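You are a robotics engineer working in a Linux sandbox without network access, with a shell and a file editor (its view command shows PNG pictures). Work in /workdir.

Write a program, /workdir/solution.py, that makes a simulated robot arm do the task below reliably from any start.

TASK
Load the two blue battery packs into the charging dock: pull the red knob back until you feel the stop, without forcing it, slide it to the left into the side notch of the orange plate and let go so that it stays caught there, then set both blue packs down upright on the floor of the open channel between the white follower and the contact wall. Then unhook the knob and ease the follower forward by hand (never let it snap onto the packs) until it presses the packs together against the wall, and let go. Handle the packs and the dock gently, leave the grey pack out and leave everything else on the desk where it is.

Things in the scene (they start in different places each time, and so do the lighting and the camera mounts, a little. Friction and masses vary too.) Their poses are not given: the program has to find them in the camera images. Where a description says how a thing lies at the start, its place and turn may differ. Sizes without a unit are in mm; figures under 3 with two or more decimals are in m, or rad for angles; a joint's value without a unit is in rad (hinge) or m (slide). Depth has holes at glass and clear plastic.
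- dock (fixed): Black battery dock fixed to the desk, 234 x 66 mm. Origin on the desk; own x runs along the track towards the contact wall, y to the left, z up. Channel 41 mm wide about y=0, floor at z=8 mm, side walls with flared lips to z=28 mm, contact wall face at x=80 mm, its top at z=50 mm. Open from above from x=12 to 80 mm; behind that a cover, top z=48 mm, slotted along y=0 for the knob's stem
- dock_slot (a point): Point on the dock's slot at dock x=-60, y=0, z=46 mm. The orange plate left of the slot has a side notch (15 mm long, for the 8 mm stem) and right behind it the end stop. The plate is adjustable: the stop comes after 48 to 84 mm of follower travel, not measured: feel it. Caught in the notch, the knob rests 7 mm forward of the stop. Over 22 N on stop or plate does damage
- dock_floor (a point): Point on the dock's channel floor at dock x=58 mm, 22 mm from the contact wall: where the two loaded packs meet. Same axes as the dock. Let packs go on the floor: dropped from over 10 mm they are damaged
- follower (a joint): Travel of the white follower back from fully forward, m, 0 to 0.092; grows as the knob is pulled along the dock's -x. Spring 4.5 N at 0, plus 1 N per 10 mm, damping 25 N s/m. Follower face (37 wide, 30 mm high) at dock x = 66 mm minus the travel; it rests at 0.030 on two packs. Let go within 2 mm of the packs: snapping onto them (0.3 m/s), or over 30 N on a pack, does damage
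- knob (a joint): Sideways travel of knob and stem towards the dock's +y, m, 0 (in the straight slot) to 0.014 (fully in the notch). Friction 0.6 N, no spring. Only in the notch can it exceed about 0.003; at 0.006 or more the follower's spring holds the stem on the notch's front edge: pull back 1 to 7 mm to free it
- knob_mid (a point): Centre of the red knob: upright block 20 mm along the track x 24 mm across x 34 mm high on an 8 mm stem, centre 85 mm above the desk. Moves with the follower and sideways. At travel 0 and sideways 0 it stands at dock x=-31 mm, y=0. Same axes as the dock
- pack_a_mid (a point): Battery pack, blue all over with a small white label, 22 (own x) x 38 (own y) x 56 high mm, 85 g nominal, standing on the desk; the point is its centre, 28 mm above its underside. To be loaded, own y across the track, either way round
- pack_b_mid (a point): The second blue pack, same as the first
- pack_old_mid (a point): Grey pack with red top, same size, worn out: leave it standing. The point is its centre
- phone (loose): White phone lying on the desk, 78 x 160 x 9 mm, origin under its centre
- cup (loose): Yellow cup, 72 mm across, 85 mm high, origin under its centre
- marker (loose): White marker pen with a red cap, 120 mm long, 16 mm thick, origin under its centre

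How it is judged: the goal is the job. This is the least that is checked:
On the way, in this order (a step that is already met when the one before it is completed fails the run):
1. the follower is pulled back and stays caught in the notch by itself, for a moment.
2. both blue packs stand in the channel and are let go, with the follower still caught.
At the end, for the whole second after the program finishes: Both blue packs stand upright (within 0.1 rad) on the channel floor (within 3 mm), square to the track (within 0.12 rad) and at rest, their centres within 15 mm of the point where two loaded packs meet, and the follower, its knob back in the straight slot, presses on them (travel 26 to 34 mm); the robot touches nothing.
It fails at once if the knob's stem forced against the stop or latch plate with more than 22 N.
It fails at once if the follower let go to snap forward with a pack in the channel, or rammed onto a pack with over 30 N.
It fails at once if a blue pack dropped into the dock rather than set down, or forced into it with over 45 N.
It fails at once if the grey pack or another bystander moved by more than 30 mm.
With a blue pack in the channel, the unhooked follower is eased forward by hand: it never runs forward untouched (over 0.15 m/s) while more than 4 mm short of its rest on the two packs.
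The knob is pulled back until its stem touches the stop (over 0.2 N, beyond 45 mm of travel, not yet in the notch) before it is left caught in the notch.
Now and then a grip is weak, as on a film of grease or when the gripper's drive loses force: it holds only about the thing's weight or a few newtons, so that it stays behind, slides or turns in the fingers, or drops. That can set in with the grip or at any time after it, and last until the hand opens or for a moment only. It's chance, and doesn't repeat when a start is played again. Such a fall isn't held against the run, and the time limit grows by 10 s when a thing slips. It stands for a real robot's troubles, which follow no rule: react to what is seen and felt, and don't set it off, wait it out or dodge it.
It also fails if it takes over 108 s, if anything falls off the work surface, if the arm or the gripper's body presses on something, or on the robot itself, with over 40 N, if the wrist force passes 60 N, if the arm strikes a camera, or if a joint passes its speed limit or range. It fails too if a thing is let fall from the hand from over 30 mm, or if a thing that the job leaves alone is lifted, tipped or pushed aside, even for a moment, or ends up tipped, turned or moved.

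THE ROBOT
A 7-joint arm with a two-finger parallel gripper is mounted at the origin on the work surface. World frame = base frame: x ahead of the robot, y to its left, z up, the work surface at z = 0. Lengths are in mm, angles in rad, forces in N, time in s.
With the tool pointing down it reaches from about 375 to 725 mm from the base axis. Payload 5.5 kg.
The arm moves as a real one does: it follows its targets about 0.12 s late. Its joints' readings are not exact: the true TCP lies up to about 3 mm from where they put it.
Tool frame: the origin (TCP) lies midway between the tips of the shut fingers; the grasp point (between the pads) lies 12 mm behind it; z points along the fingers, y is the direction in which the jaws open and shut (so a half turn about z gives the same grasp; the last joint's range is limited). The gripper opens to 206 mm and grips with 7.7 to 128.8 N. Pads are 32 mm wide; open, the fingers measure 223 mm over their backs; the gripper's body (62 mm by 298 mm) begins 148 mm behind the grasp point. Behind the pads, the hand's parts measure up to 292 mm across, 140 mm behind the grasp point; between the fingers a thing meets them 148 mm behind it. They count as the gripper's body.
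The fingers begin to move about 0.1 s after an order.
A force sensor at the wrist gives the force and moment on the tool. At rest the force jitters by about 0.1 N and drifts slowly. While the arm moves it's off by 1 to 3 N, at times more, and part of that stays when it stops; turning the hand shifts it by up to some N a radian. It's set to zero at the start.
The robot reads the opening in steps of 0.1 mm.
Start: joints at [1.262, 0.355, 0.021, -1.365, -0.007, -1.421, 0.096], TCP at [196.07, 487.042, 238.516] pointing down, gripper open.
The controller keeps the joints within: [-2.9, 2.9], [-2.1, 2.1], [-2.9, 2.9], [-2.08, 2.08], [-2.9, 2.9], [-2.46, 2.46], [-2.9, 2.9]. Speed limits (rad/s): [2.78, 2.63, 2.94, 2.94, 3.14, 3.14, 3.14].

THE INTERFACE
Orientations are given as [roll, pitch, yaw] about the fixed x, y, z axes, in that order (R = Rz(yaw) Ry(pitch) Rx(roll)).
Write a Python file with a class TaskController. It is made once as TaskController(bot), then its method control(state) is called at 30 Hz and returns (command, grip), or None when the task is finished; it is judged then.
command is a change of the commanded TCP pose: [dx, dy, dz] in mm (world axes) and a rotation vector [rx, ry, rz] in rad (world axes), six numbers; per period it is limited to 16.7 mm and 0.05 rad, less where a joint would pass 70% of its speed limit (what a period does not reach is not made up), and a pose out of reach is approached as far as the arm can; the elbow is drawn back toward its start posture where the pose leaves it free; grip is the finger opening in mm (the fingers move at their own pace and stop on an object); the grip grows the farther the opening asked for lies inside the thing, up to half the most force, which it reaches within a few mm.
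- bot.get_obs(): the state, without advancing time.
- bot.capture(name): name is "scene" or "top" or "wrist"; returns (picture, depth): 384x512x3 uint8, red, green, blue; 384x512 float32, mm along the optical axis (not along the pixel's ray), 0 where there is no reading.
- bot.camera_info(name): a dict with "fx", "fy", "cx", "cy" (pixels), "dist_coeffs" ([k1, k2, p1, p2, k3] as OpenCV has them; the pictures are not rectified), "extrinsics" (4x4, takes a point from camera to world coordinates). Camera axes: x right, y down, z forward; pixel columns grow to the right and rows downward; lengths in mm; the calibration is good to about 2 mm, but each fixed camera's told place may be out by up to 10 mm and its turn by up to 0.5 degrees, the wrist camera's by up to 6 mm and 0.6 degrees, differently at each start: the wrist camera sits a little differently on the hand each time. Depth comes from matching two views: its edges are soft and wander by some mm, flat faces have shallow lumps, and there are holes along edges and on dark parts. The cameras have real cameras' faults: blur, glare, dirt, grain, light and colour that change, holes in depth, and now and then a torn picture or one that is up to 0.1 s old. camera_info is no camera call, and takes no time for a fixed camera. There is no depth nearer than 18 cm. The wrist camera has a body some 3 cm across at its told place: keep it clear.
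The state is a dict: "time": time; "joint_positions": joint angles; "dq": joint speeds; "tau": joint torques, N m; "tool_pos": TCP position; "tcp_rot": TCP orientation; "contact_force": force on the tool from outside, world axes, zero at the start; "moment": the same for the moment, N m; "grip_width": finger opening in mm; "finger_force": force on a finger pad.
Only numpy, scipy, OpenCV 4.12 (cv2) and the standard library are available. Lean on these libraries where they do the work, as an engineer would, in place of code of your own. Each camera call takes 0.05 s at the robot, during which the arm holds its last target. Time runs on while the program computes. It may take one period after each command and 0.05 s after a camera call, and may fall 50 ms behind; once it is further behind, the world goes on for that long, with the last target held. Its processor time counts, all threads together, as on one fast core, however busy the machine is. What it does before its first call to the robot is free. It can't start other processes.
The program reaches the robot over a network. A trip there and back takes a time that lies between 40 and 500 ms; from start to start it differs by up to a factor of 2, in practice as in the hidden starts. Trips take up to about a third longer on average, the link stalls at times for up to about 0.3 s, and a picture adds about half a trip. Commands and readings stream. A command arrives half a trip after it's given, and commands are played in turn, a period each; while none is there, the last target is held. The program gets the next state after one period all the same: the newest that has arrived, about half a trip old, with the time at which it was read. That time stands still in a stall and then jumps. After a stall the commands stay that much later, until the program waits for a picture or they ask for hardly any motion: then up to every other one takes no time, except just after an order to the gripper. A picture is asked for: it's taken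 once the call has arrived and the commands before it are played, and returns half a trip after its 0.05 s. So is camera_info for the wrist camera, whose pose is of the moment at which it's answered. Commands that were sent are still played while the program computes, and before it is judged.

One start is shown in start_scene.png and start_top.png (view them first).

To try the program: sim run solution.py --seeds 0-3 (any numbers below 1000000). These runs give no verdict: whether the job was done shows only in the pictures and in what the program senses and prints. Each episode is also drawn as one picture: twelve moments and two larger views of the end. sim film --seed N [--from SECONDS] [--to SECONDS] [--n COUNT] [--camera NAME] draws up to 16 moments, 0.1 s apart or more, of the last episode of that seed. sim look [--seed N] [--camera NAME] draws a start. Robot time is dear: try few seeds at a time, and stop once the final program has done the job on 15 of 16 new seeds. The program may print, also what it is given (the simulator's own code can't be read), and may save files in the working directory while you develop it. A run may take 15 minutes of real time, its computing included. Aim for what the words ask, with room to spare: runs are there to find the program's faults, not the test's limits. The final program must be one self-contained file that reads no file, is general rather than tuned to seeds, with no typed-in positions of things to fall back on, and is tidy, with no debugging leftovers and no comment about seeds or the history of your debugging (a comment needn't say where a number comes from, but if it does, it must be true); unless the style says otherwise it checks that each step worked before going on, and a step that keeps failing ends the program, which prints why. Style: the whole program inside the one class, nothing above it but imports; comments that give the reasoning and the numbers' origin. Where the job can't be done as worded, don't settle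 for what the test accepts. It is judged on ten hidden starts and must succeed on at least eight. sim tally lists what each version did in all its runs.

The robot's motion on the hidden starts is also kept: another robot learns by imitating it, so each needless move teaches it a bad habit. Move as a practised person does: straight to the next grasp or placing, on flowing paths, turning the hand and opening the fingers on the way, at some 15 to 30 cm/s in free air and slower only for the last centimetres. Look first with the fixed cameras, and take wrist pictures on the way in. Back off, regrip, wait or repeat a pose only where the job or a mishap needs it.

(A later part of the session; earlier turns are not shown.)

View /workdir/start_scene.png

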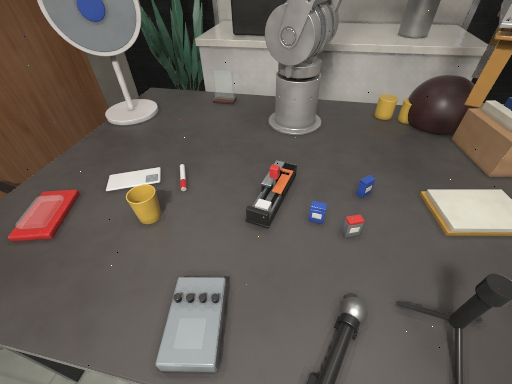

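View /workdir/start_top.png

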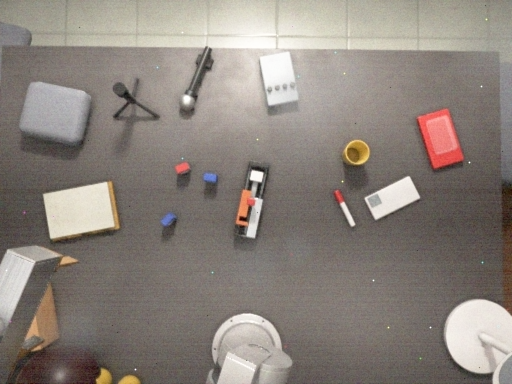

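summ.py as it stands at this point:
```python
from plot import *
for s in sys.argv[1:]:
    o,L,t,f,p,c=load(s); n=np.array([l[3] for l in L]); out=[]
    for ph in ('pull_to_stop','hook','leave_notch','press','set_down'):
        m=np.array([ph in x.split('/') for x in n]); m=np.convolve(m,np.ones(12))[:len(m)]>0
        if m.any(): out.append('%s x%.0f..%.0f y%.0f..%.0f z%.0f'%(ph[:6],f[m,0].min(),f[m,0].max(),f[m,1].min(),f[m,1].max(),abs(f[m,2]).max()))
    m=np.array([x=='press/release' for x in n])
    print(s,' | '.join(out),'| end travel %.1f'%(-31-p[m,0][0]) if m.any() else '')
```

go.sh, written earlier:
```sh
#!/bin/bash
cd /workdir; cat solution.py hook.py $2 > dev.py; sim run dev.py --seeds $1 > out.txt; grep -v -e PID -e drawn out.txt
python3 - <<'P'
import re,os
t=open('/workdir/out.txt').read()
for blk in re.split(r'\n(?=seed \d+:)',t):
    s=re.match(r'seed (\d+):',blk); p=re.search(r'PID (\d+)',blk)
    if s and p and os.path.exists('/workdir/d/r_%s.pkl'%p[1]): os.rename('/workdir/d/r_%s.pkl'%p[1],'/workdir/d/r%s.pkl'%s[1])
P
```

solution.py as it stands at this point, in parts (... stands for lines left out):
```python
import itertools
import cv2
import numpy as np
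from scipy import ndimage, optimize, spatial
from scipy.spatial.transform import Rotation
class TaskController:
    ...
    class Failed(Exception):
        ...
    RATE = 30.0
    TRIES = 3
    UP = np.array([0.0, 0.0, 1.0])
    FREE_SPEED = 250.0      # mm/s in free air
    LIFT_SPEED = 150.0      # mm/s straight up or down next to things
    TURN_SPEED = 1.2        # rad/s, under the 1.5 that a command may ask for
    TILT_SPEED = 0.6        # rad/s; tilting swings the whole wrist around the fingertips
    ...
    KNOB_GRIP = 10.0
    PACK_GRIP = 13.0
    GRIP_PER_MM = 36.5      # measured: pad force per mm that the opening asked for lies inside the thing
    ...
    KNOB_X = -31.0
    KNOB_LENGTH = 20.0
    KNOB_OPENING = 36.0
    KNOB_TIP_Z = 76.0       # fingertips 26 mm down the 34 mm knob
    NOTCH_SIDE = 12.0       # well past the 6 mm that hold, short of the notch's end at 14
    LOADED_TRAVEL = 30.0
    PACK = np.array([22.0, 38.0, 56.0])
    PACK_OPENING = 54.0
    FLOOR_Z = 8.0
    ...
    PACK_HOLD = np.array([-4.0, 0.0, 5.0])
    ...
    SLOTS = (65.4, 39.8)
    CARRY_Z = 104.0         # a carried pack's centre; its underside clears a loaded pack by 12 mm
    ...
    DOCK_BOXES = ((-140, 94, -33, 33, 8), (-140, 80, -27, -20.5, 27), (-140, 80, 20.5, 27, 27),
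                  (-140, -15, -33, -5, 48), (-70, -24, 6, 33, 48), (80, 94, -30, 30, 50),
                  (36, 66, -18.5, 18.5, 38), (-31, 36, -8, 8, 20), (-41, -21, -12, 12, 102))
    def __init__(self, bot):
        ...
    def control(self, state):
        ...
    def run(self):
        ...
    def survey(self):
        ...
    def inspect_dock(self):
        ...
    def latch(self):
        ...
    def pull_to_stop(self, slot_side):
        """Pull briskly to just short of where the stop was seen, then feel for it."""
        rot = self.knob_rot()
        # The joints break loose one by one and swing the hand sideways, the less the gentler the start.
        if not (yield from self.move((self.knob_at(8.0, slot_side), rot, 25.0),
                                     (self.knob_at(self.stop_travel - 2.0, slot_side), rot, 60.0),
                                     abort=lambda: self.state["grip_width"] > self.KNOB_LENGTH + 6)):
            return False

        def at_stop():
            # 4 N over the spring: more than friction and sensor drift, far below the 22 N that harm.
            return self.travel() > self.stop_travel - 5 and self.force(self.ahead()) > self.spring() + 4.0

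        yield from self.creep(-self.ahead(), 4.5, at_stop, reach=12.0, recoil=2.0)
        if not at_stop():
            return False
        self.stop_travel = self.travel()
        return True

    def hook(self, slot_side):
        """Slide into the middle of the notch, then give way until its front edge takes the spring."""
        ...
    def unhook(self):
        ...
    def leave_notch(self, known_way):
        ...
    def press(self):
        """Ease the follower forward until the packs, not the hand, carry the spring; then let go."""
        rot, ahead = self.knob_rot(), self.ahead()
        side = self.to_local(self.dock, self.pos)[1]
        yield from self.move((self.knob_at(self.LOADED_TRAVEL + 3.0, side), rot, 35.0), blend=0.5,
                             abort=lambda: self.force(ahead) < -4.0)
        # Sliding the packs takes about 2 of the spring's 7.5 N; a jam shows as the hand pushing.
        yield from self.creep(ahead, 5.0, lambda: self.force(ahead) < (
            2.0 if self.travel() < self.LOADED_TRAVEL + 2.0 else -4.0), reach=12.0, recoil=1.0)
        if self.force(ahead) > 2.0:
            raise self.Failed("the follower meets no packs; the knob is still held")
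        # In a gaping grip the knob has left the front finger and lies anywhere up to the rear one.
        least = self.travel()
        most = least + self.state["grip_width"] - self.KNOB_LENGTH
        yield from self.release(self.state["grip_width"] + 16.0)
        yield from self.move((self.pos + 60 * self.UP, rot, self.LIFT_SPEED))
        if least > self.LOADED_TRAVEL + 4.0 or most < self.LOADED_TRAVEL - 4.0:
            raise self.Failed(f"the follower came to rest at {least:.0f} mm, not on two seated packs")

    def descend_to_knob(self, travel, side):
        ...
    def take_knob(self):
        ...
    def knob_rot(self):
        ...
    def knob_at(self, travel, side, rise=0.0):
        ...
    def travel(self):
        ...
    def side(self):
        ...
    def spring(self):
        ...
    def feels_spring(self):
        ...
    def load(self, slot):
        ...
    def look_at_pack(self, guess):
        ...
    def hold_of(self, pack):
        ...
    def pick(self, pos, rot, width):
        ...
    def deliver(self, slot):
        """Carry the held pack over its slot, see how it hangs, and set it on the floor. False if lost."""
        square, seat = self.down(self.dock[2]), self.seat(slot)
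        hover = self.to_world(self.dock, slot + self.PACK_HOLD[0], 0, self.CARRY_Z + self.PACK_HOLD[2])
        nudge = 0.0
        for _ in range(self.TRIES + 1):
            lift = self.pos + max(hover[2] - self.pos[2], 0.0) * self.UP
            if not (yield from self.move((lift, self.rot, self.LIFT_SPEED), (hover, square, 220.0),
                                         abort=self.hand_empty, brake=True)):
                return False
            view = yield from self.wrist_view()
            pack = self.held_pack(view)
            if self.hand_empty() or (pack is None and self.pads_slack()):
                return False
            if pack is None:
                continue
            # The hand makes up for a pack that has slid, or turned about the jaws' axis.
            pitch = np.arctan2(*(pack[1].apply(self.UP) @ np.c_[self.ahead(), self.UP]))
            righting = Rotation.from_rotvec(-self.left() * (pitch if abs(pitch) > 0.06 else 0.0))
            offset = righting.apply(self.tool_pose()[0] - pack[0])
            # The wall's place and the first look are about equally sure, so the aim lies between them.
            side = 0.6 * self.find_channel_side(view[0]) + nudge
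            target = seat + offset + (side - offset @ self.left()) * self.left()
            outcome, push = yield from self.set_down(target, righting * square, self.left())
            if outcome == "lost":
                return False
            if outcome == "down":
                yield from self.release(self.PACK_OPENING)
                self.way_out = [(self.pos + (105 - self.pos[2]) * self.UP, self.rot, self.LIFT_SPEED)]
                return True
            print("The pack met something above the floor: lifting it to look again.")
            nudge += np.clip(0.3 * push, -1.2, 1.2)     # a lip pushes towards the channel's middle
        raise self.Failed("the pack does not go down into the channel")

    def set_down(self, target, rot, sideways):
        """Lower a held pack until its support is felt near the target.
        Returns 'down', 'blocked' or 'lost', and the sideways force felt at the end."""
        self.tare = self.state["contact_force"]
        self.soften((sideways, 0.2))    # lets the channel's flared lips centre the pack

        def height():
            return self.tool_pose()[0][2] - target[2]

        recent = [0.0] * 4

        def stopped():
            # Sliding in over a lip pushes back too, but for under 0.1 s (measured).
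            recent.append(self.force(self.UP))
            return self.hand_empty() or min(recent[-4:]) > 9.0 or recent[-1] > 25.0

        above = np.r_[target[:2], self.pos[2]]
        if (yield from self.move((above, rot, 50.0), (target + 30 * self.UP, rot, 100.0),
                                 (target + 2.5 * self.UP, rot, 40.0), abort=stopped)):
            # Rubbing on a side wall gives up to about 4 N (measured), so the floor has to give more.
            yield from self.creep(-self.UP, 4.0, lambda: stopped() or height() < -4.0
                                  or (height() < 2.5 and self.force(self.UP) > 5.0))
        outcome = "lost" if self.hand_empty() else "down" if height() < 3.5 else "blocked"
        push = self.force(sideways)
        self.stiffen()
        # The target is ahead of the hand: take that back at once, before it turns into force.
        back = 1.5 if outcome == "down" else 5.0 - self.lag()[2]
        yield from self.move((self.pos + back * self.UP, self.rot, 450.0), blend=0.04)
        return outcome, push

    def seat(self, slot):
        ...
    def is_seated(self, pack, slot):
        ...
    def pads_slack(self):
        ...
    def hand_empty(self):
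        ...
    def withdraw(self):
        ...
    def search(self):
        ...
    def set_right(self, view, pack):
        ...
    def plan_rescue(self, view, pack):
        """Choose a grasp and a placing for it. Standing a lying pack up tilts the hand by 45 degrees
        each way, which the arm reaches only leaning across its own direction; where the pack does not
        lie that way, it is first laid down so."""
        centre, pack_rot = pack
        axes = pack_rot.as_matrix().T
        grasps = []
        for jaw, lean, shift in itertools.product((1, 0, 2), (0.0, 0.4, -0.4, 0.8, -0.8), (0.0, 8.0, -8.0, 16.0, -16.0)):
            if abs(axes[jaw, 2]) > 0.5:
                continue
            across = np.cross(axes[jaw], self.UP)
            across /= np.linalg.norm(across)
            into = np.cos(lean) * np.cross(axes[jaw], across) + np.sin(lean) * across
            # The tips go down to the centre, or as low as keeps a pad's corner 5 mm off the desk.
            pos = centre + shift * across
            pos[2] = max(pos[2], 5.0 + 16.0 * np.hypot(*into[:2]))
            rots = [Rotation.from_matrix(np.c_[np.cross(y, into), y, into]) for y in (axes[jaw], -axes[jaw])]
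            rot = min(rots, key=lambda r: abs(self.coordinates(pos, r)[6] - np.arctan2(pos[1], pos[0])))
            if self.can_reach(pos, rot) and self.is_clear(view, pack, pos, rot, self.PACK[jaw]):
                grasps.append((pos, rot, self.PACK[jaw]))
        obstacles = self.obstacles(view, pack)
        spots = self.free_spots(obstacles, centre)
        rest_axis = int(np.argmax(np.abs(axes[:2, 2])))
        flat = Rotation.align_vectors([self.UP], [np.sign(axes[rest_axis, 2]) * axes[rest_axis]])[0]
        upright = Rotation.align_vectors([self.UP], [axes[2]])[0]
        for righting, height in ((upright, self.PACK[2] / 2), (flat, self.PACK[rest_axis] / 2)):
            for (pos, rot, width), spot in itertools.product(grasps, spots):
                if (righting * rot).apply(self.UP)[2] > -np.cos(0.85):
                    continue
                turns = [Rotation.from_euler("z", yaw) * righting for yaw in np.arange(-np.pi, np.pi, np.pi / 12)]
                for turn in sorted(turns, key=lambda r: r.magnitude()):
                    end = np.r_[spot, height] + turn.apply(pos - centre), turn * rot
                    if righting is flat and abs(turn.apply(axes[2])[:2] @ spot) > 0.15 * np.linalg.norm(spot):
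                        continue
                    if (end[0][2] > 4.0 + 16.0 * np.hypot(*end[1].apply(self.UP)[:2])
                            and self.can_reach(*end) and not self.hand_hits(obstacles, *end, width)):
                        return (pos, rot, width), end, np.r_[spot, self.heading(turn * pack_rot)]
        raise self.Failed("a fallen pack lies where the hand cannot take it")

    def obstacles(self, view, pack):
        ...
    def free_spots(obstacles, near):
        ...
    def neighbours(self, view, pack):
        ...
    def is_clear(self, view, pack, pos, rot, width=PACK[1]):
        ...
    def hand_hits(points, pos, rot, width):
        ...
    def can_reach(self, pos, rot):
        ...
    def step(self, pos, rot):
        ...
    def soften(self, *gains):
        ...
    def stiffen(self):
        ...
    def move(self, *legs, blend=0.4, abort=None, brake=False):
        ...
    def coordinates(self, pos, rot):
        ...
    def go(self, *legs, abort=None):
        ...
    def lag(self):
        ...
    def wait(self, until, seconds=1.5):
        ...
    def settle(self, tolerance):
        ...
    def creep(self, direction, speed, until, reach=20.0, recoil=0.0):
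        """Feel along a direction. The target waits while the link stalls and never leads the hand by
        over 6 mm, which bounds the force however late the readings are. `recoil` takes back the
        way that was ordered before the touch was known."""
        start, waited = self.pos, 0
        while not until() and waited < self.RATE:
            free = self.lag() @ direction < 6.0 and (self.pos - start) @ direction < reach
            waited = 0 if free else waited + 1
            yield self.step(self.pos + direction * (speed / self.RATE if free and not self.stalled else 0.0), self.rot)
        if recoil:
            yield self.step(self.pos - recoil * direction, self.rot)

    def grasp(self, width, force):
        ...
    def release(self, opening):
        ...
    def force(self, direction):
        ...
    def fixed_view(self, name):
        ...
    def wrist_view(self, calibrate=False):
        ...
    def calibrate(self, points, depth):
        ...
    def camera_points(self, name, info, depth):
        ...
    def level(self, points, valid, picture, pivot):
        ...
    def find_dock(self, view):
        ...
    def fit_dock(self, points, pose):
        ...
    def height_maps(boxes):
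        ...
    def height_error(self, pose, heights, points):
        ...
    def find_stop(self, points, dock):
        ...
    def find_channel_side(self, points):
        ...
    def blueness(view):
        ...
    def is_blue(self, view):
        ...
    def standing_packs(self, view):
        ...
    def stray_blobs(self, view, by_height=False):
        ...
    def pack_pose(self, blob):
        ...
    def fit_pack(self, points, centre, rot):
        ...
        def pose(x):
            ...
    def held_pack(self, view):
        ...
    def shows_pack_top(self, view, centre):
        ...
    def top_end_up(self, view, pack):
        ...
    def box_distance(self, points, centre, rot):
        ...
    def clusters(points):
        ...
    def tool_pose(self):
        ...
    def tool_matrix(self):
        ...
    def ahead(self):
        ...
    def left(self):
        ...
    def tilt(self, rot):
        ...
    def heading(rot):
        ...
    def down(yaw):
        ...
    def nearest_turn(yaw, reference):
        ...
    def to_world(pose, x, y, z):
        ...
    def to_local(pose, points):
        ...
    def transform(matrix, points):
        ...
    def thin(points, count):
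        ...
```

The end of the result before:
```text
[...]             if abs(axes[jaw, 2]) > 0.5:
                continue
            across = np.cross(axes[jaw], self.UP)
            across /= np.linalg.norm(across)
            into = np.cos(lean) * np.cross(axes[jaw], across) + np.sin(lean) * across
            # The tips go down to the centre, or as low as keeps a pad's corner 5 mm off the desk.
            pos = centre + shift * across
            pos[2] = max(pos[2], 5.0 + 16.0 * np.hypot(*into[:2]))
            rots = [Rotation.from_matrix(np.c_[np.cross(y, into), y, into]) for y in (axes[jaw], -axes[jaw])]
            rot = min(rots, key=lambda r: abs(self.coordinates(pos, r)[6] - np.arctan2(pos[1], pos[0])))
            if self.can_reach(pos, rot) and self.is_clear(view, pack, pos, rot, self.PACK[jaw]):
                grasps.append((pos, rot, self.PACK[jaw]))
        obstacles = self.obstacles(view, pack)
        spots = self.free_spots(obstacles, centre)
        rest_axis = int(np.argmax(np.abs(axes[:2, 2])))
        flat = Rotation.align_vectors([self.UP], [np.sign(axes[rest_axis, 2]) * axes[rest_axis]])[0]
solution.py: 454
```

```bash
cd /workdir; python3 - <<'E'
s=open('solution.py').read()
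def sub(a,b):
    global s
    assert a in s,a
    s=s.replace(a,b)
sub('''            lift = self.pos + max(hover[2] - self.pos[2], 0.0) * self.UP
            if not (yield from self.move((lift, self.rot, self.LIFT_SPEED), (hover, square, 220.0),
                                         abort=self.hand_empty, brake=True)):
''','''            high = self.carry_height(hover)
            if not (yield from self.move((np.r_[self.pos[:2], high], self.rot, self.LIFT_SPEED),
                                         (np.r_[hover[:2], high], square, 220.0), (hover, square, self.LIFT_SPEED),
                                         abort=self.hand_empty, brake=True)):
''')
sub('''    def set_down(self''','''    def carry_height(self, goal):
        """TCP height for the way to the goal: the goal's own, unless the knob or something as tall is in the way."""
        way = np.linspace(self.pos[:2], goal[:2], 40)
        tall = self.clutter[(self.clutter[:, 2] > 68) & (np.abs(self.to_local(self.dock, self.clutter)[:, 1]) > 50)]
        tall = np.vstack([tall, self.knob_at(self.caught_travel, self.caught_side, 26.0)])
        near = tall[spatial.cKDTree(way).query(tall[:, :2])[0] < 48]
        return (near[:, 2] + 45).max(initial=goal[2])       # the pack hangs 33 mm below the TCP

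    def set_down(self''')
sub('''        for jaw, lean, shift in itertools.product((1, 0, 2), (0.0, 0.4, -0.4, 0.8, -0.8), (0.0, 8.0, -8.0, 16.0, -16.0)):''','''        for jaw, lean, shift in itertools.product((1, 0, 2), (0.0, 0.4, -0.4, 0.8, -0.8), (0, 8, -8, 16, -16)):''')
open('solution.py','w').write(s)
E
cat >> hook.py <<'E'
_ch=TaskController.carry_height
def _c(s,g):
    r=_ch(s,g); print('  carry',round(float(r)),s.to_local(s.dock,s.pos)); return r
TaskController.carry_height=_c
E
./go.sh 40-43 | grep -v -e look_at -e printed -e held; python3 summ.py 40 41 42 43
```

```text
seed 40: ran (44.47 s, 0.22 s of it while the program computed)
  peaks (forces smoothed over 0.04 s; joint_speed as a share of its limit): {'wrist_N': 21.09, 'joint_speed': 0.55}
      9.2 pull_to_stop (True, array([70.13,  2.64, 16.45, 70.13]))
      11.0 hook (True, array([62.59, 13.1 ,  4.97, 70.13]))
      carry 109 [-165.92  377.3 ]
      22.0 set_down (('down', np.float64(0.5570000105562284)), array([61.05,  1.72]), 0.1)
      carry 109 [ 77.84 388.63]
      32.5 set_down (('down', np.float64(1.4327331900190226)), array([32.89,  2.48]), -0.0)
      39.7 leave_notch (np.True_, array([60.09,  1.5 ,  9.84, 70.13]))
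    Done: both packs are loaded and pressed against the wall.
seed 41: ran (42.9 s, 0.29 s of it while the program computed)
  peaks (forces smoothed over 0.04 s; joint_speed as a share of its limit): {'wrist_N': 20.78, 'joint_speed': 0.42}
      9.1 pull_to_stop (True, array([60.92,  1.32, 15.05, 60.92]))
      11.4 hook (True, array([53.24, 12.02,  4.31, 60.92]))
      carry 109 [ 22.96 153.43]
      21.7 set_down (('down', np.float64(-1.7103345214864076)), array([61.36, -1.  ]), 0.1)
      carry 109 [ 16.15 232.59]
      31.1 set_down (('down', np.float64(1.8238496760762866)), array([33.06, -0.25]), 0.7)
      38.4 leave_notch (np.True_, array([50.69,  1.75,  9.48, 60.92]))
    Done: both packs are loaded and pressed against the wall.
seed 42: ran (40.88 s, 0.2 s of it while the program computed)
  peaks (forces smoothed over 0.04 s; joint_speed as a share of its limit): {'wrist_N': 21.53, 'joint_speed': 0.48}
      9.1 pull_to_stop (True, array([53.17,  0.31, 14.52, 53.17]))
      11.4 hook (True, array([45.57, 10.73,  4.29, 53.17]))
      carry 109 [-95.68 232.82]
      21.5 set_down (('down', np.float64(1.9211043256091784)), array([60.14,  0.55]), 0.4)
      carry 109 [ 64.51 245.04]
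      30.9 set_down (('down', np.float64(-0.6024287714085212)), array([35.62,  0.63]), -0.2)
      38.0 leave_notch (np.True_, array([42.67,  1.09,  8.48, 53.17]))
seed 43: ran (42.49 s, 0.29 s of it while the program computed)
  peaks (forces smoothed over 0.04 s; joint_speed as a share of its limit): {'wrist_N': 20.27, 'joint_speed': 0.47}
      9.1 pull_to_stop (True, array([64.01,  0.87, 15.78, 64.01]))
      11.2 hook (True, array([56.33, 10.73,  4.64, 64.01]))
      carry 109 [-36.3  221.64]
      21.3 set_down (('down', np.float64(0.6977852827411795)), array([61.06, -0.17]), -0.2)
      carry 109 [106.1  392.85]
      32.3 set_down (('down', np.float64(1.2956394653562717)), array([34.86, -0.76]), -0.3)
      38.8 leave_notch (np.True_, array([53.59,  1.58,  8.8 , 64.01]))
    Done: both packs are loaded and pressed against the wall.
4 run
40 pull_t x4..19 y-2..8 z12 | hook x-0..19 y-4..-0 z17 | leave_ x9..12 y-1..10 z17 | press x-4..10 y-1..4 z5 | set_do x-3..2 y-2..3 z20 
41 pull_t x-1..17 y-13..2 z13 | hook x-1..17 y-3..2 z19 | leave_ x7..11 y-2..10 z12 | press x-5..9 y-3..11 z6 | set_do x-3..1 y-2..3 z19 
42 pull_t x-1..19 y-8..4 z17 | hook x-2..19 y-3..1 z21 | leave_ x8..11 y-1..7 z11 | press x2..9 y0..5 z8 | set_do x-5..1 y-4..2 z20 
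43 pull_t x-1..17 y-9..3 z13 | hook x-1..17 y-1..4 z19 | leave_ x5..11 y-0..10 z18 | press x-1..8 y-0..5 z9 | set_do x-4..1 y-2..2 z17
```

```bash
cd /workdir; grep -B1 -A1 "leave_notch" out.txt | sed -n 7,12p;  python3 plot.py 42 37.9 42 1; python3 plot.py 42 34.8 36.2 3
```

```text
    Done: both packs are loaded and pressed against the wall.
--
      30.9 set_down (('down', np.float64(-0.6024287714085212)), array([35.62,  0.63]), -0.2)
      38.0 leave_notch (np.True_, array([42.67,  1.09,  8.48, 53.17]))
    Giving up: the follower meets no packs; the knob is still held
--
38.03 [-77.3   0.4  76.0] [-73.7   1.1  75.7] F [8.4 1.4 0.1] g 19.7 w 20.0 ff 11.9 press/move
38.07 [-77.2   0.4  76.0] [-73.6   1.1  75.7] F [8.7 1.2 0.3] g 19.7 w 20.0 ff 11.9 press/move
38.10 [-77.2   0.4  76.0] [-73.6   1.1  75.7] F [8.8 1.1 0.6] g 19.7 w 20.0 ff 11.9 press/move
38.13 [-77.0   0.4  76.0] [-73.6   1.1  75.7] F [8.6 1.0 0.5] g 19.7 w 20.0 ff 11.9 press/move
38.17 [-76.8   0.4  76.0] [-73.6   1.1  75.7] F [8.7 1.3 0.3] g 19.7 w 20.0 ff 11.9 press/move
38.20 [-76.4   0.4  76.0] [-73.5   1.1  75.7] F [ 8.6  1.6 -0.6] g 19.7 w 20.0 ff 12.0 press/move
38.23 [-75.9   0.4  76.0] [-73.4   1.1  75.7] F [ 8.6  1.0 -0.2] g 19.7 w 20.0 ff 11.9 press/move
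38.27 [-75.2   0.4  76.0] [-73.4   1.1  75.7] F [8.5 0.5 0.1] g 19.7 w 20.0 ff 11.9 press/move
38.30 [-74.4   0.4  76.0] [-73.3   1.1  75.7] F [ 8.5  1.1 -0.4] g 19.7 w 20.0 ff 11.9 press/move
38.33 [-73.5   0.4  76.0] [-73.2   1.1  75.7] F [ 8.5  1.2 -0.1] g 19.7 w 20.0 ff 11.9 press/move
38.37 [-72.5   0.4  76.0] [-73.1   1.1  75.7] F [ 8.4  1.3 -0.0] g 19.7 w 20.0 ff 11.9 press/move
38.39 [-71.4   0.4  76.0] [-73.1   1.1  75.7] F [8.4 1.4 0.1] g 19.7 w 20.0 ff 11.9 press/move
38.43 [-70.3   0.4  76.0] [-73.1   1.1  75.7] F [8.4 1.4 0.3] g 19.7 w 20.0 ff 11.9 press/move
38.46 [-69.2   0.4  76.0] [-73.1   1.1  75.7] F [8.5 1.4 0.3] g 19.7 w 20.0 ff 11.9 press/move
38.50 [-68.1   0.4  76.0] [-73.1   1.1  75.7] F [ 8.6  1.2 -0.1] g 19.7 w 20.0 ff 11.9 press/move
38.53 [-67.2   0.4  76.0] [-73.1   1.1  75.7] F [8.7 1.1 0.0] g 19.7 w 20.0 ff 11.9 press/move
38.56 [-66.3   0.4  76.0] [-73.1   1.1  75.7] F [ 8.5  0.9 -0.1] g 19.7 w 20.0 ff 11.9 press/move
38.60 [-65.6   0.4  76.0] [-73.0   1.1  75.7] F [ 8.4  1.1 -0.1] g 19.7 w 20.0 ff 11.8 press/move
38.62 [-65.1   0.4  76.0] [-73.0   1.1  75.7] F [ 8.4  1.0 -0.2] g 19.7 w 20.0 ff 11.8 press/move
38.67 [-64.6   0.4  76.0] [-72.8   1.1  75.7] F [8.3 1.3 0.2] g 19.7 w 20.0 ff 11.8 press/move
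38.70 [-64.3   0.4  76.0] [-72.5   1.1  75.7] F [8.3 1.2 0.4] g 19.7 w 20.0 ff 11.7 press/move
38.73 [-64.2   0.4  76.0] [-72.2   1.1  75.7] F [7.9 1.3 0.3] g 19.7 w 20.0 ff 11.7 press/move
38.77 [-64.1   0.4  76.0] [-71.5   1.1  75.7] F [7.7 1.2 0.1] g 19.7 w 20.0 ff 11.7 press/move
38.80 [-64.0   0.4  76.0] [-70.7   1.1  75.7] F [7.0 0.7 0.1] g 19.7 w 20.0 ff 11.8 press/move
38.83 [-64.0   0.4  76.0] [-70.1   1.1  75.7] F [ 7.4  0.9 -0.1] g 19.7 w 20.0 ff 11.8 press/move
38.86 [-64.0   0.4  76.0] [-69.2   1.1  75.7] F [ 7.1  1.8 -0.5] g 19.7 w 20.0 ff 11.8 press/move
38.89 [-63.8   0.4  76.0] [-68.2   1.0  75.7] F [6.8 2.1 0.3] g 19.7 w 20.0 ff 11.7 press/creep
38.93 [-63.7   0.4  76.0] [-66.9   1.0  75.7] F [6.0 3.0 1.3] g 19.7 w 20.0 ff 11.6 press/creep
38.96 [-63.5   0.4  76.0] [-66.2   1.0  75.7] F [5.7 3.7 1.9] g 19.7 w 20.0 ff 11.6 press/creep
39.00 [-63.3   0.4  76.0] [-65.0   0.9  75.7] F [5.5 4.0 2.5] g 19.7 w 20.0 ff 11.6 press/creep
39.03 [-63.2   0.4  76.0] [-64.1   0.9  75.7] F [4.6 4.7 3.6] g 19.7 w 20.0 ff 11.6 press/creep
39.06 [-63.0   0.4  76.0] [-63.5   0.9  75.7] F [5.1 4.8 3.7] g 19.7 w 20.0 ff 11.5 press/creep
39.10 [-62.8   0.4  76.0] [-62.6   0.9  75.7] F [4.7 4.3 4.4] g 19.7 w 20.0 ff 11.5 press/creep
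39.13 [-62.7   0.4  76.0] [-62.0   1.0  75.7] F [4.8 3.7 4.9] g 19.7 w 20.0 ff 11.5 press/creep
39.17 [-62.5   0.4  76.0] [-61.5   1.0  75.7] F [5.1 2.9 4.9] g 19.7 w 20.0 ff 11.6 press/creep
39.19 [-63.5   0.4  76.0] [-61.3   1.0  75.7] F [1.9 2.4 7.8] g 19.7 w 20.0 ff 11.7 press/creep
39.23 [-63.5   0.4  76.0] [-61.3   1.1  75.7] F [2.5 0.3 7.5] g 19.7 w 20.0 ff 11.3 
34.83 [-77.6  10.7  80.1] [-73.4   9.7 106.1] F [ 1.3 -0.7  1.3] g 36.0 w 36.0 ff 0.0 unhook/descend_to_knob/move
34.93 [-77.6  10.7  77.2] [-77.1  11.1  93.7] F [ 0.1  0.4 -0.5] g 36.0 w 36.0 ff 0.0 unhook/descend_to_knob/move
35.03 [-77.6  10.7  76.1] [-79.0  11.8  84.4] F [-0.9  0.4 -0.7] g 36.0 w 36.0 ff 0.0 unhook/descend_to_knob/move
35.12 [-77.6  10.7  76.0] [-78.4  11.6  79.7] F [ 0.7  0.2 -0.6] g 36.0 w 36.0 ff 0.0 unhook/descend_to_knob/move
35.23 [-77.6  10.7  76.0] [-77.3  11.1  77.4] F [ 0.2 -0.4  0.1] g 19.7 w 36.0 ff 0.0 unhook/take_knob/grasp/wait
35.33 [-77.6  10.7  76.0] [-77.4  11.1  76.6] F [ 0.4 -0.1 -0.2] g 19.7 w 36.0 ff 0.0 unhook/take_knob/grasp/wait
35.43 [-77.6  10.7  76.0] [-78.2  11.3  76.2] F [ 0.3 -0.1  0.3] g 19.7 w 35.7 ff 0.0 unhook/take_knob/grasp/wait
35.53 [-77.6  10.7  76.0] [-78.6  11.5  75.8] F [ 9.8 -0.8 -1.7] g 19.7 w 22.9 ff 4.9 unhook/take_knob/grasp/wait
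35.63 [-77.8  10.8  76.0] [-77.1  11.7  75.9] F [ 8.6 -0.5 -6.4] g 19.7 w 20.1 ff 4.2 unhook/g/leave_notch/move
35.73 [-79.2  11.0  76.0] [-76.8  11.8  75.8] F [ 9.0 -0.5 -3.6] g 19.7 w 20.0 ff 10.2 unhook/g/leave_notch/move
35.83 [-81.1  11.3  76.0] [-76.8  11.8  75.8] F [ 8.4 -0.1 -3.5] g 19.7 w 20.0 ff 10.3 unhook/g/leave_notch/move
35.92 [-82.0  10.2  76.0] [-77.0  11.8  75.8] F [10.5 -1.0 -4.6] g 19.7 w 20.0 ff 10.3 unhook/g/leave_notch/move
36.02 [-82.1   7.7  76.0] [-77.1  11.8  75.9] F [ 8.9 -0.5 -9.3] g 19.7 w 20.0 ff 10.6 unhook/g/leave_notch/move
36.13 [-82.1   5.2  76.0] [-77.4  11.8  75.8] F [10.0  0.7 -3.0] g 19.7 w 20.0 ff 10.4 unhook/g/leave_notch/move
```

```bash
cd /workdir; python3 - <<'E'
s=open('solution.py').read()
def sub(a,b):
    global s
    assert a in s,a
    s=s.replace(a,b)
sub("swing the hand sideways, the less the gentler the start.","swing the hand sideways, so the pull starts gently.")
sub('''        yield from self.creep(-self.ahead(), 4.5, at_stop, reach=12.0, recoil=2.0)
        if not at_stop():
''','''        if not (yield from self.creep(-self.ahead(), 4.5, at_stop, reach=12.0, recoil=2.0)):
''')
sub('''        # Sliding the packs takes about 2 of the spring's 7.5 N; a jam shows as the hand pushing.
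        yield from self.creep(ahead, 5.0, lambda: self.force(ahead) < (
            2.0 if self.travel() < self.LOADED_TRAVEL + 2.0 else -4.0), reach=12.0, recoil=1.0)
        if self.force(ahead) > 2.0:
''','''
        def at_rest():
            # Sliding the packs takes about 2 of the spring's 7.5 N; an early jam shows as the hand pushing.
            return self.force(ahead) < (2.0 if self.travel() < self.LOADED_TRAVEL + 2.0 else -4.0)

        if not (yield from self.creep(ahead, 5.0, at_rest, reach=12.0, recoil=1.0)):
''')
sub('''        while not until() and waited < self.RATE:
''','''        while not until():
            if waited > self.RATE:
                return False
''')
sub('''            yield self.step(self.pos - recoil * direction, self.rot)
''','''            yield self.step(self.pos - recoil * direction, self.rot)
        return True
''')
sub('''"""Feel along a direction. The target waits while the link stalls and never leads the hand by
        over 6 mm, which bounds the force however late the readings are. `recoil` takes back the
        way that was ordered before the touch was known."""''','''"""Feel along a direction until the condition is met; False if stuck or out of reach first.

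        The target waits while the link stalls and never leads the hand by over 6 mm, which bounds the
        force however late the readings are. `recoil` takes back what was ordered before the touch was known.
        """''')
open('solution.py','w').write(s)
E
awk 'length>120{print FNR}' solution.py; sim run solution.py --seeds 100-107 | grep -v -e "printed:"
```

```text
seed 100: ran (44.91 s, 0.25 s of it while the program computed)
  peaks (forces smoothed over 0.04 s; joint_speed as a share of its limit): {'wrist_N': 24.01, 'joint_speed': 0.53}
    Done: both packs are loaded and pressed against the wall.
seed 101: ran (43.63 s, 0.25 s of it while the program computed)
  peaks (forces smoothed over 0.04 s; joint_speed as a share of its limit): {'wrist_N': 22.57, 'joint_speed': 0.53}
    Done: both packs are loaded and pressed against the wall.
seed 102: ran (42.66 s, 0.29 s of it while the program computed)
  peaks (forces smoothed over 0.04 s; joint_speed as a share of its limit): {'wrist_N': 22.57, 'joint_speed': 0.43}
    Done: both packs are loaded and pressed against the wall.
seed 103: ran (44.8 s, 0.31 s of it while the program computed)
  peaks (forces smoothed over 0.04 s; joint_speed as a share of its limit): {'wrist_N': 21.17, 'joint_speed': 0.43}
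    Done: both packs are loaded and pressed against the wall.
seed 104: ran (44.95 s, 0.08 s of it while the program computed)
  peaks (forces smoothed over 0.04 s; joint_speed as a share of its limit): {'wrist_N': 22.15, 'joint_speed': 0.43}
    Done: both packs are loaded and pressed against the wall.
seed 105: ran (41.62 s, 0.24 s of it while the program computed)
  peaks (forces smoothed over 0.04 s; joint_speed as a share of its limit): {'wrist_N': 22.02, 'joint_speed': 0.4}
    Done: both packs are loaded and pressed against the wall.
seed 106: ran (43.15 s, 0.23 s of it while the program computed)
  peaks (forces smoothed over 0.04 s; joint_speed as a share of its limit): {'wrist_N': 22.22, 'joint_speed': 0.53}
    Done: both packs are loaded and pressed against the wall.
seed 107: ran (41.67 s, 0.32 s of it while the program computed)
  peaks (forces smoothed over 0.04 s; joint_speed as a share of its limit): {'wrist_N': 22.26, 'joint_speed': 0.48}
    Done: both packs are loaded and pressed against the wall.
seed 100 drawn, picture: /workdir/pics/film_67_100.png
seed 101 drawn, picture: /workdir/pics/film_67_101.png
seed 102 drawn, picture: /workdir/pics/film_67_102.png
seed 103 drawn, picture: /workdir/pics/film_67_103.png
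seed 104 drawn, picture: /workdir/pics/film_67_104.png
seed 105 drawn, picture: /workdir/pics/film_67_105.png
seed 106 drawn, picture: /workdir/pics/film_67_106.png
seed 107 drawn, picture: /workdir/pics/film_67_107.png
8 run
```

```bash
cd /workdir; sim run solution.py --seeds 108-115 | grep -v -e "printed:" -e drawn; python3 - <<'E'
import cv2,glob,numpy as np
T=[]
for s in range(100,116):
    im=cv2.imread(sorted(glob.glob('/workdir/pics/film_*_%d.png'%s))[-1]); a=im[675:,:][60:400,100:600].copy(); cv2.putText(a,str(s),(5,20),0,.7,(0,255,0),2); T.append(a)
cv2.imwrite('/workdir/pics/a.png',np.vstack([np.hstack(T[k:k+4]) for k in range(0,16,4)]))
E
```

View /workdir/pics/a.png

View /workdir/pics/film_67_100.png

```text
seed 108: ran (44.26 s, 0.23 s of it while the program computed)
  peaks (forces smoothed over 0.04 s; joint_speed as a share of its limit): {'wrist_N': 22.14, 'joint_speed': 0.42}
    Done: both packs are loaded and pressed against the wall.
seed 109: ran (40.48 s, 0.31 s of it while the program computed)
  peaks (forces smoothed over 0.04 s; joint_speed as a share of its limit): {'wrist_N': 23.21, 'joint_speed': 0.48}
    Done: both packs are loaded and pressed against the wall.
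seed 110: ran (41.64 s, 0.22 s of it while the program computed)
  peaks (forces smoothed over 0.04 s; joint_speed as a share of its limit): {'wrist_N': 20.55, 'joint_speed': 0.43}
    Done: both packs are loaded and pressed against the wall.
seed 111: ran (44.35 s, 0.17 s of it while the program computed)
  peaks (forces smoothed over 0.04 s; joint_speed as a share of its limit): {'wrist_N': 22.16, 'joint_speed': 0.45}
    Done: both packs are loaded and pressed against the wall.
seed 112: ran (40.33 s, 0.31 s of it while the program computed)
  peaks (forces smoothed over 0.04 s; joint_speed as a share of its limit): {'wrist_N': 20.13, 'joint_speed': 0.47}
    Done: both packs are loaded and pressed against the wall.
seed 113: ran (45.29 s, 0.28 s of it while the program computed)
  peaks (forces smoothed over 0.04 s; joint_speed as a share of its limit): {'wrist_N': 19.03, 'joint_speed': 0.43}
    Done: both packs are loaded and pressed against the wall.
seed 114: ran (41.6 s, 0.29 s of it while the program computed)
  peaks (forces smoothed over 0.04 s; joint_speed as a share of its limit): {'wrist_N': 20.93, 'joint_speed': 0.44}
    Done: both packs are loaded and pressed against the wall.
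seed 115: ran (41.82 s, 0.27 s of it while the program computed)
  peaks (forces smoothed over 0.04 s; joint_speed as a share of its limit): {'wrist_N': 20.23, 'joint_speed': 0.41}
    Done: both packs are loaded and pressed against the wall.
8 run
```

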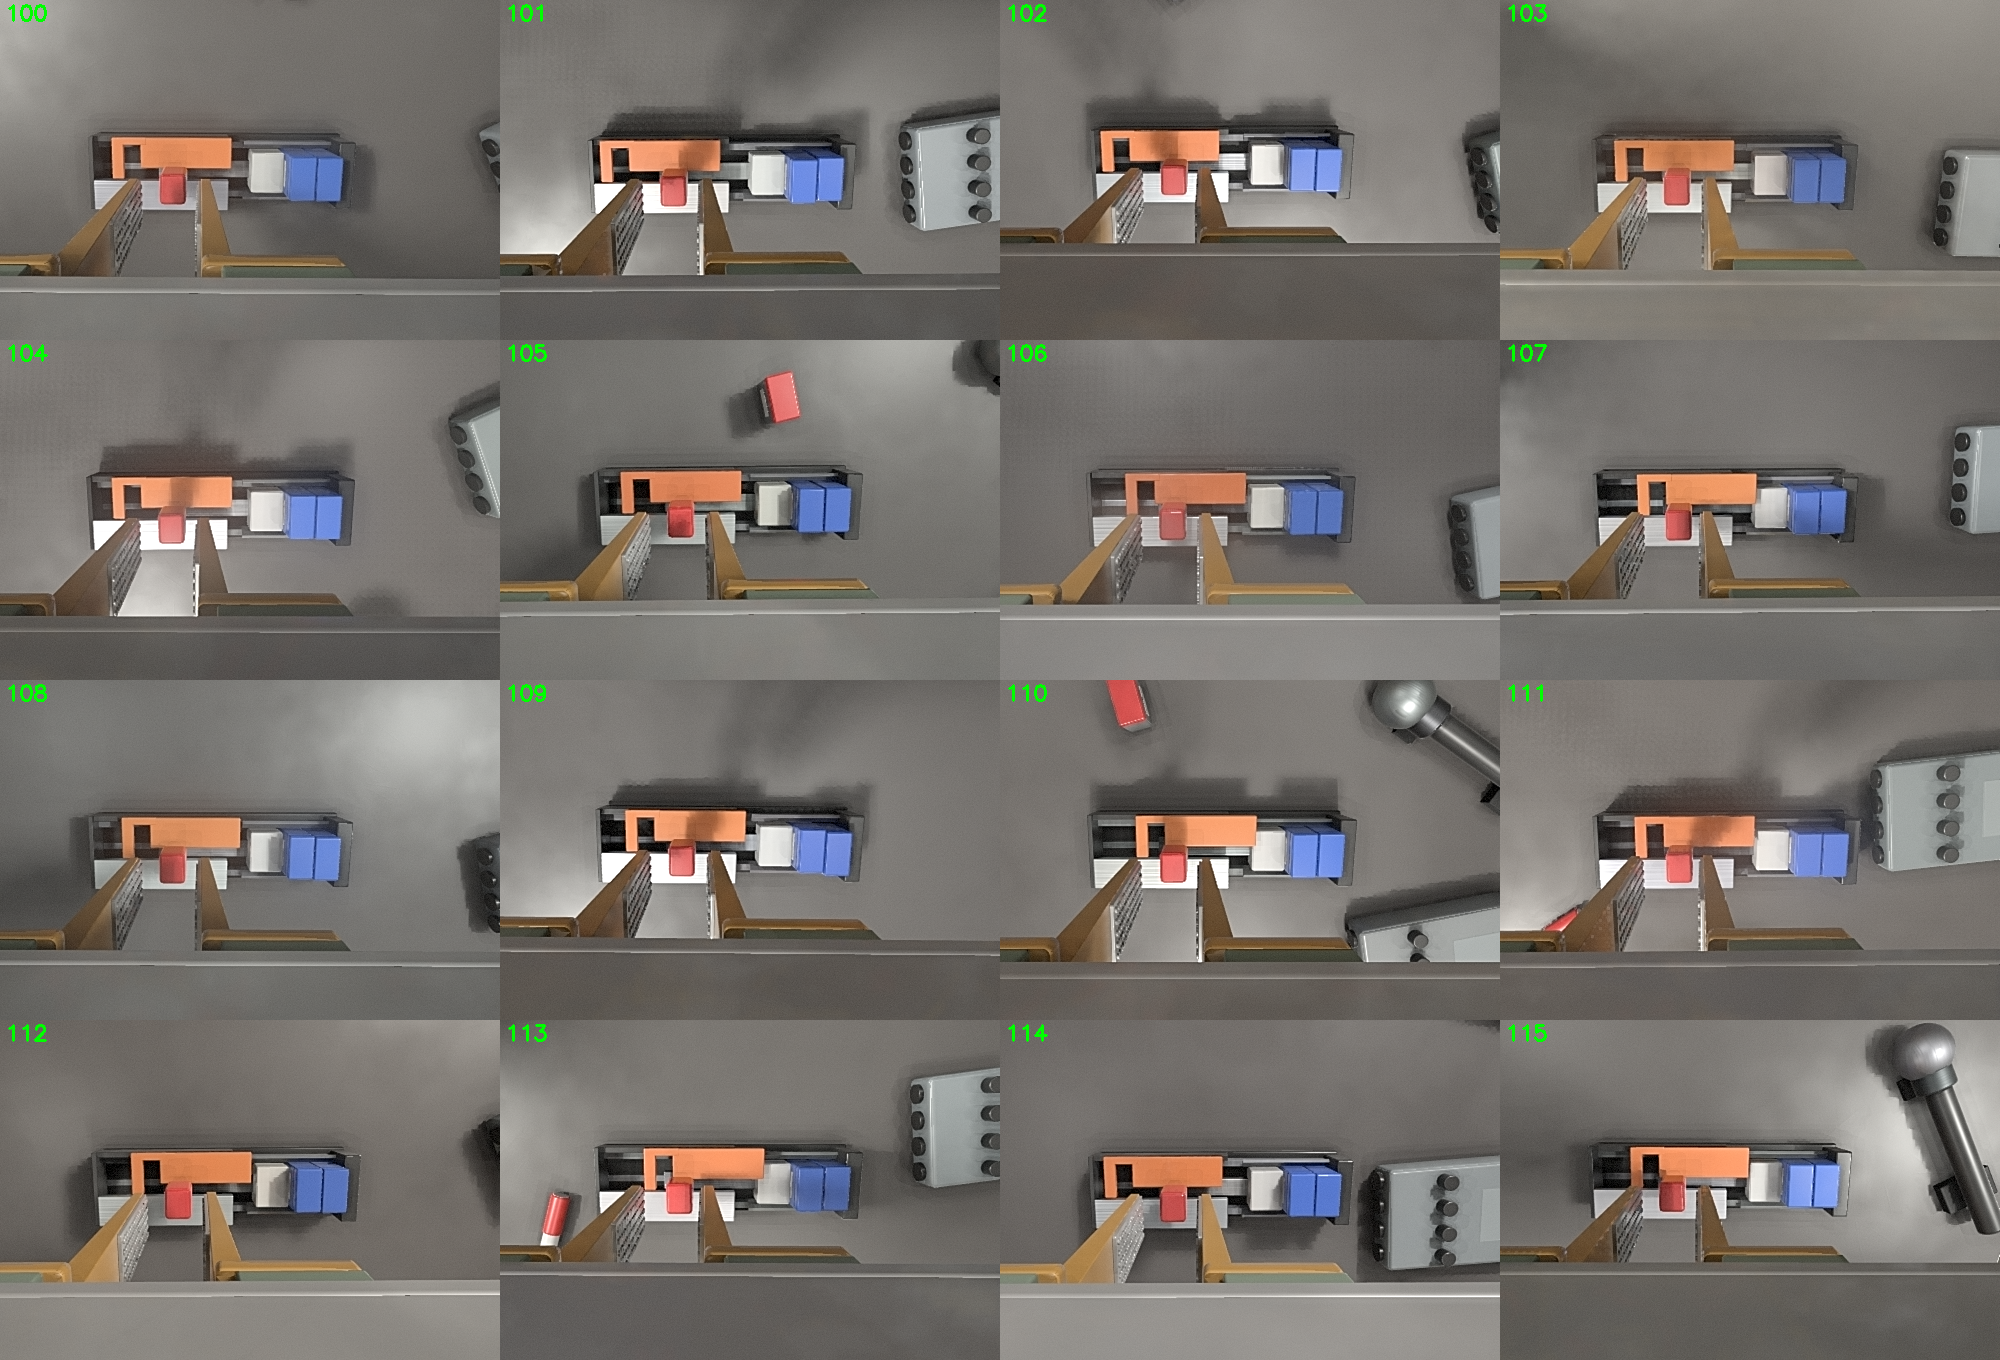

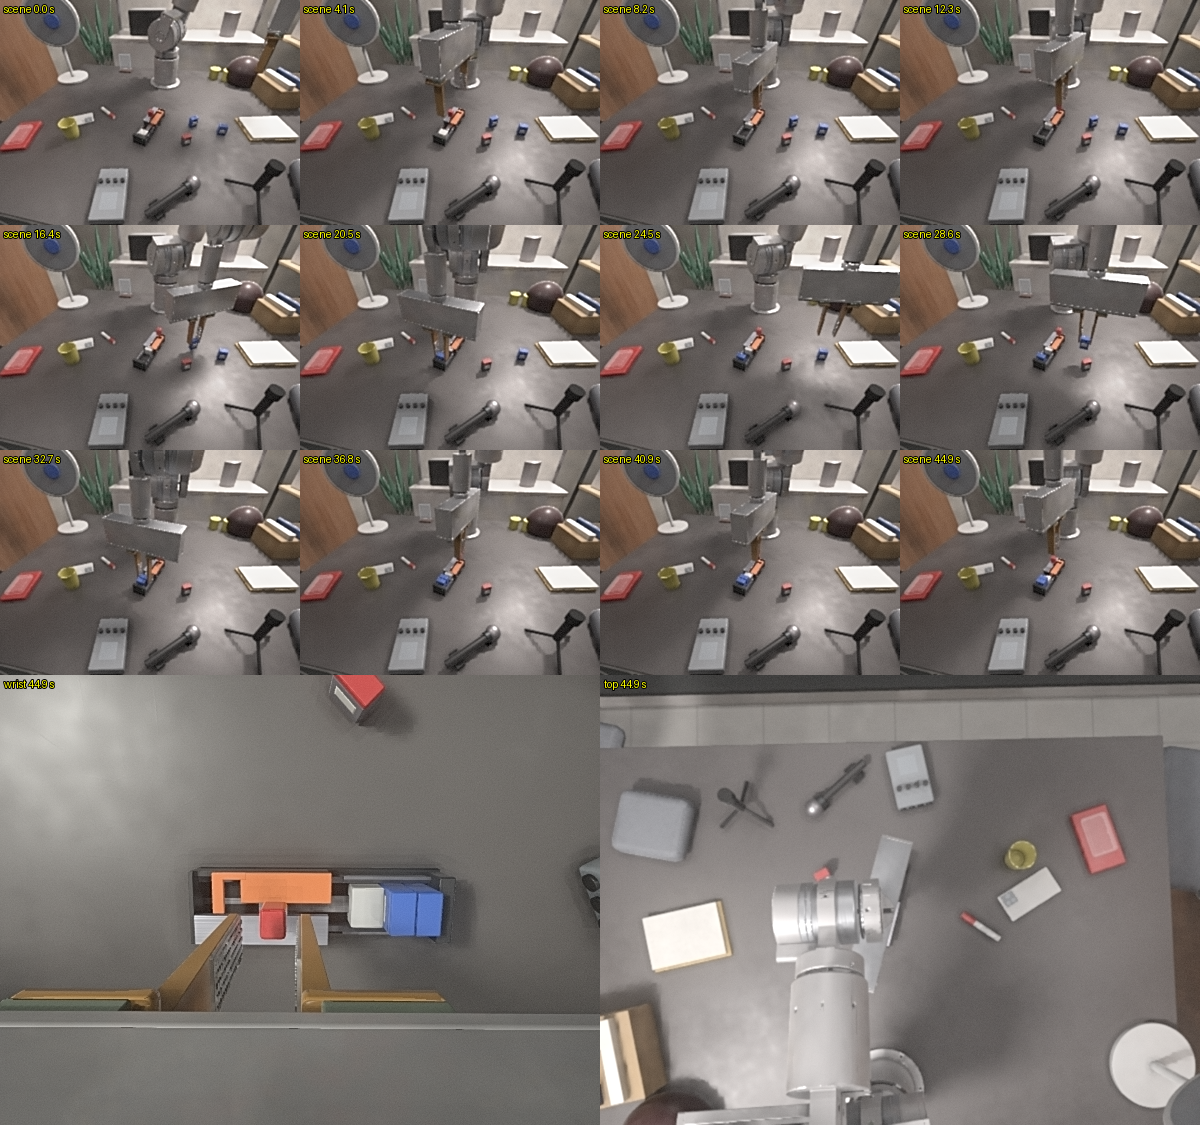

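```bash
cd /workdir; sim tally | tail -30; grep -n -i -E "seed|debug|open\(|pickle" solution.py; grep -n "^[^ ]" solution.py; grep -c "print(" solution.py; mkdir -p dev_files; mv x?.py hook.py dev.py sol_dbg.py probe.py off.py v.py rv.py caps.py plot.py summ.py lib.py inj.txt go.sh out.txt d dev_files/; ls
```

```text
versions 1-10: 26 runs
version 11, dev.py: 1 runs, on seeds 12; peak wrist force 44 N, highest fall 23 mm, largest shift of a thing to be left alone 1 mm
version 12, dev.py: 1 runs, on seeds 12; peak wrist force 25 N, highest fall 18 mm, largest shift of a thing to be left alone 0 mm
version 13, dev.py: 1 runs, on seeds 13; peak wrist force 36 N, highest fall 23 mm, largest shift of a thing to be left alone 0 mm
version 14, dev.py: 1 runs, on seeds 14; peak wrist force 63 N, highest fall 31 mm, largest shift of a thing to be left alone 0 mm
version 15, dev.py: 1 runs, on seeds 14; peak wrist force 21 N, highest fall 18 mm, largest shift of a thing to be left alone 0 mm
version 16, dev.py: 8 runs, on seeds 20-27; peak wrist force 29 N, highest fall 0 mm, largest shift of a thing to be left alone 0 mm
version 17, dev.py: 1 runs, on seeds 28; peak wrist force 21 N, highest fall 0 mm, largest shift of a thing to be left alone 0 mm
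version 18, dev.py: 1 runs, on seeds 29; peak wrist force 24 N, highest fall 0 mm, largest shift of a thing to be left alone 0 mm
version 19, dev.py: 10 runs, on seeds 30-39; peak wrist force 28 N, highest fall 0 mm, largest shift of a thing to be left alone 0 mm
version 20, dev.py: 4 runs, on seeds 34-35,40-41; peak wrist force 23 N, highest fall 0 mm, largest shift of a thing to be left alone 0 mm
version 21, dev.py: 4 runs, on seeds 40-43; peak wrist force 22 N, highest fall 0 mm, largest shift of a thing to be left alone 0 mm
version 22, solution.py as it stands: 16 runs, on seeds 100-115; peak wrist force 24 N, highest fall 0 mm, largest shift of a thing to be left alone 0 mm
1:import itertools
3:import cv2
4:import numpy as np
5:from scipy import ndimage, optimize, spatial
6:from scipy.spatial.transform import Rotation
9:class TaskController:
7
dev_files
pics
solution.py
start_scene.png
start_top.png
```

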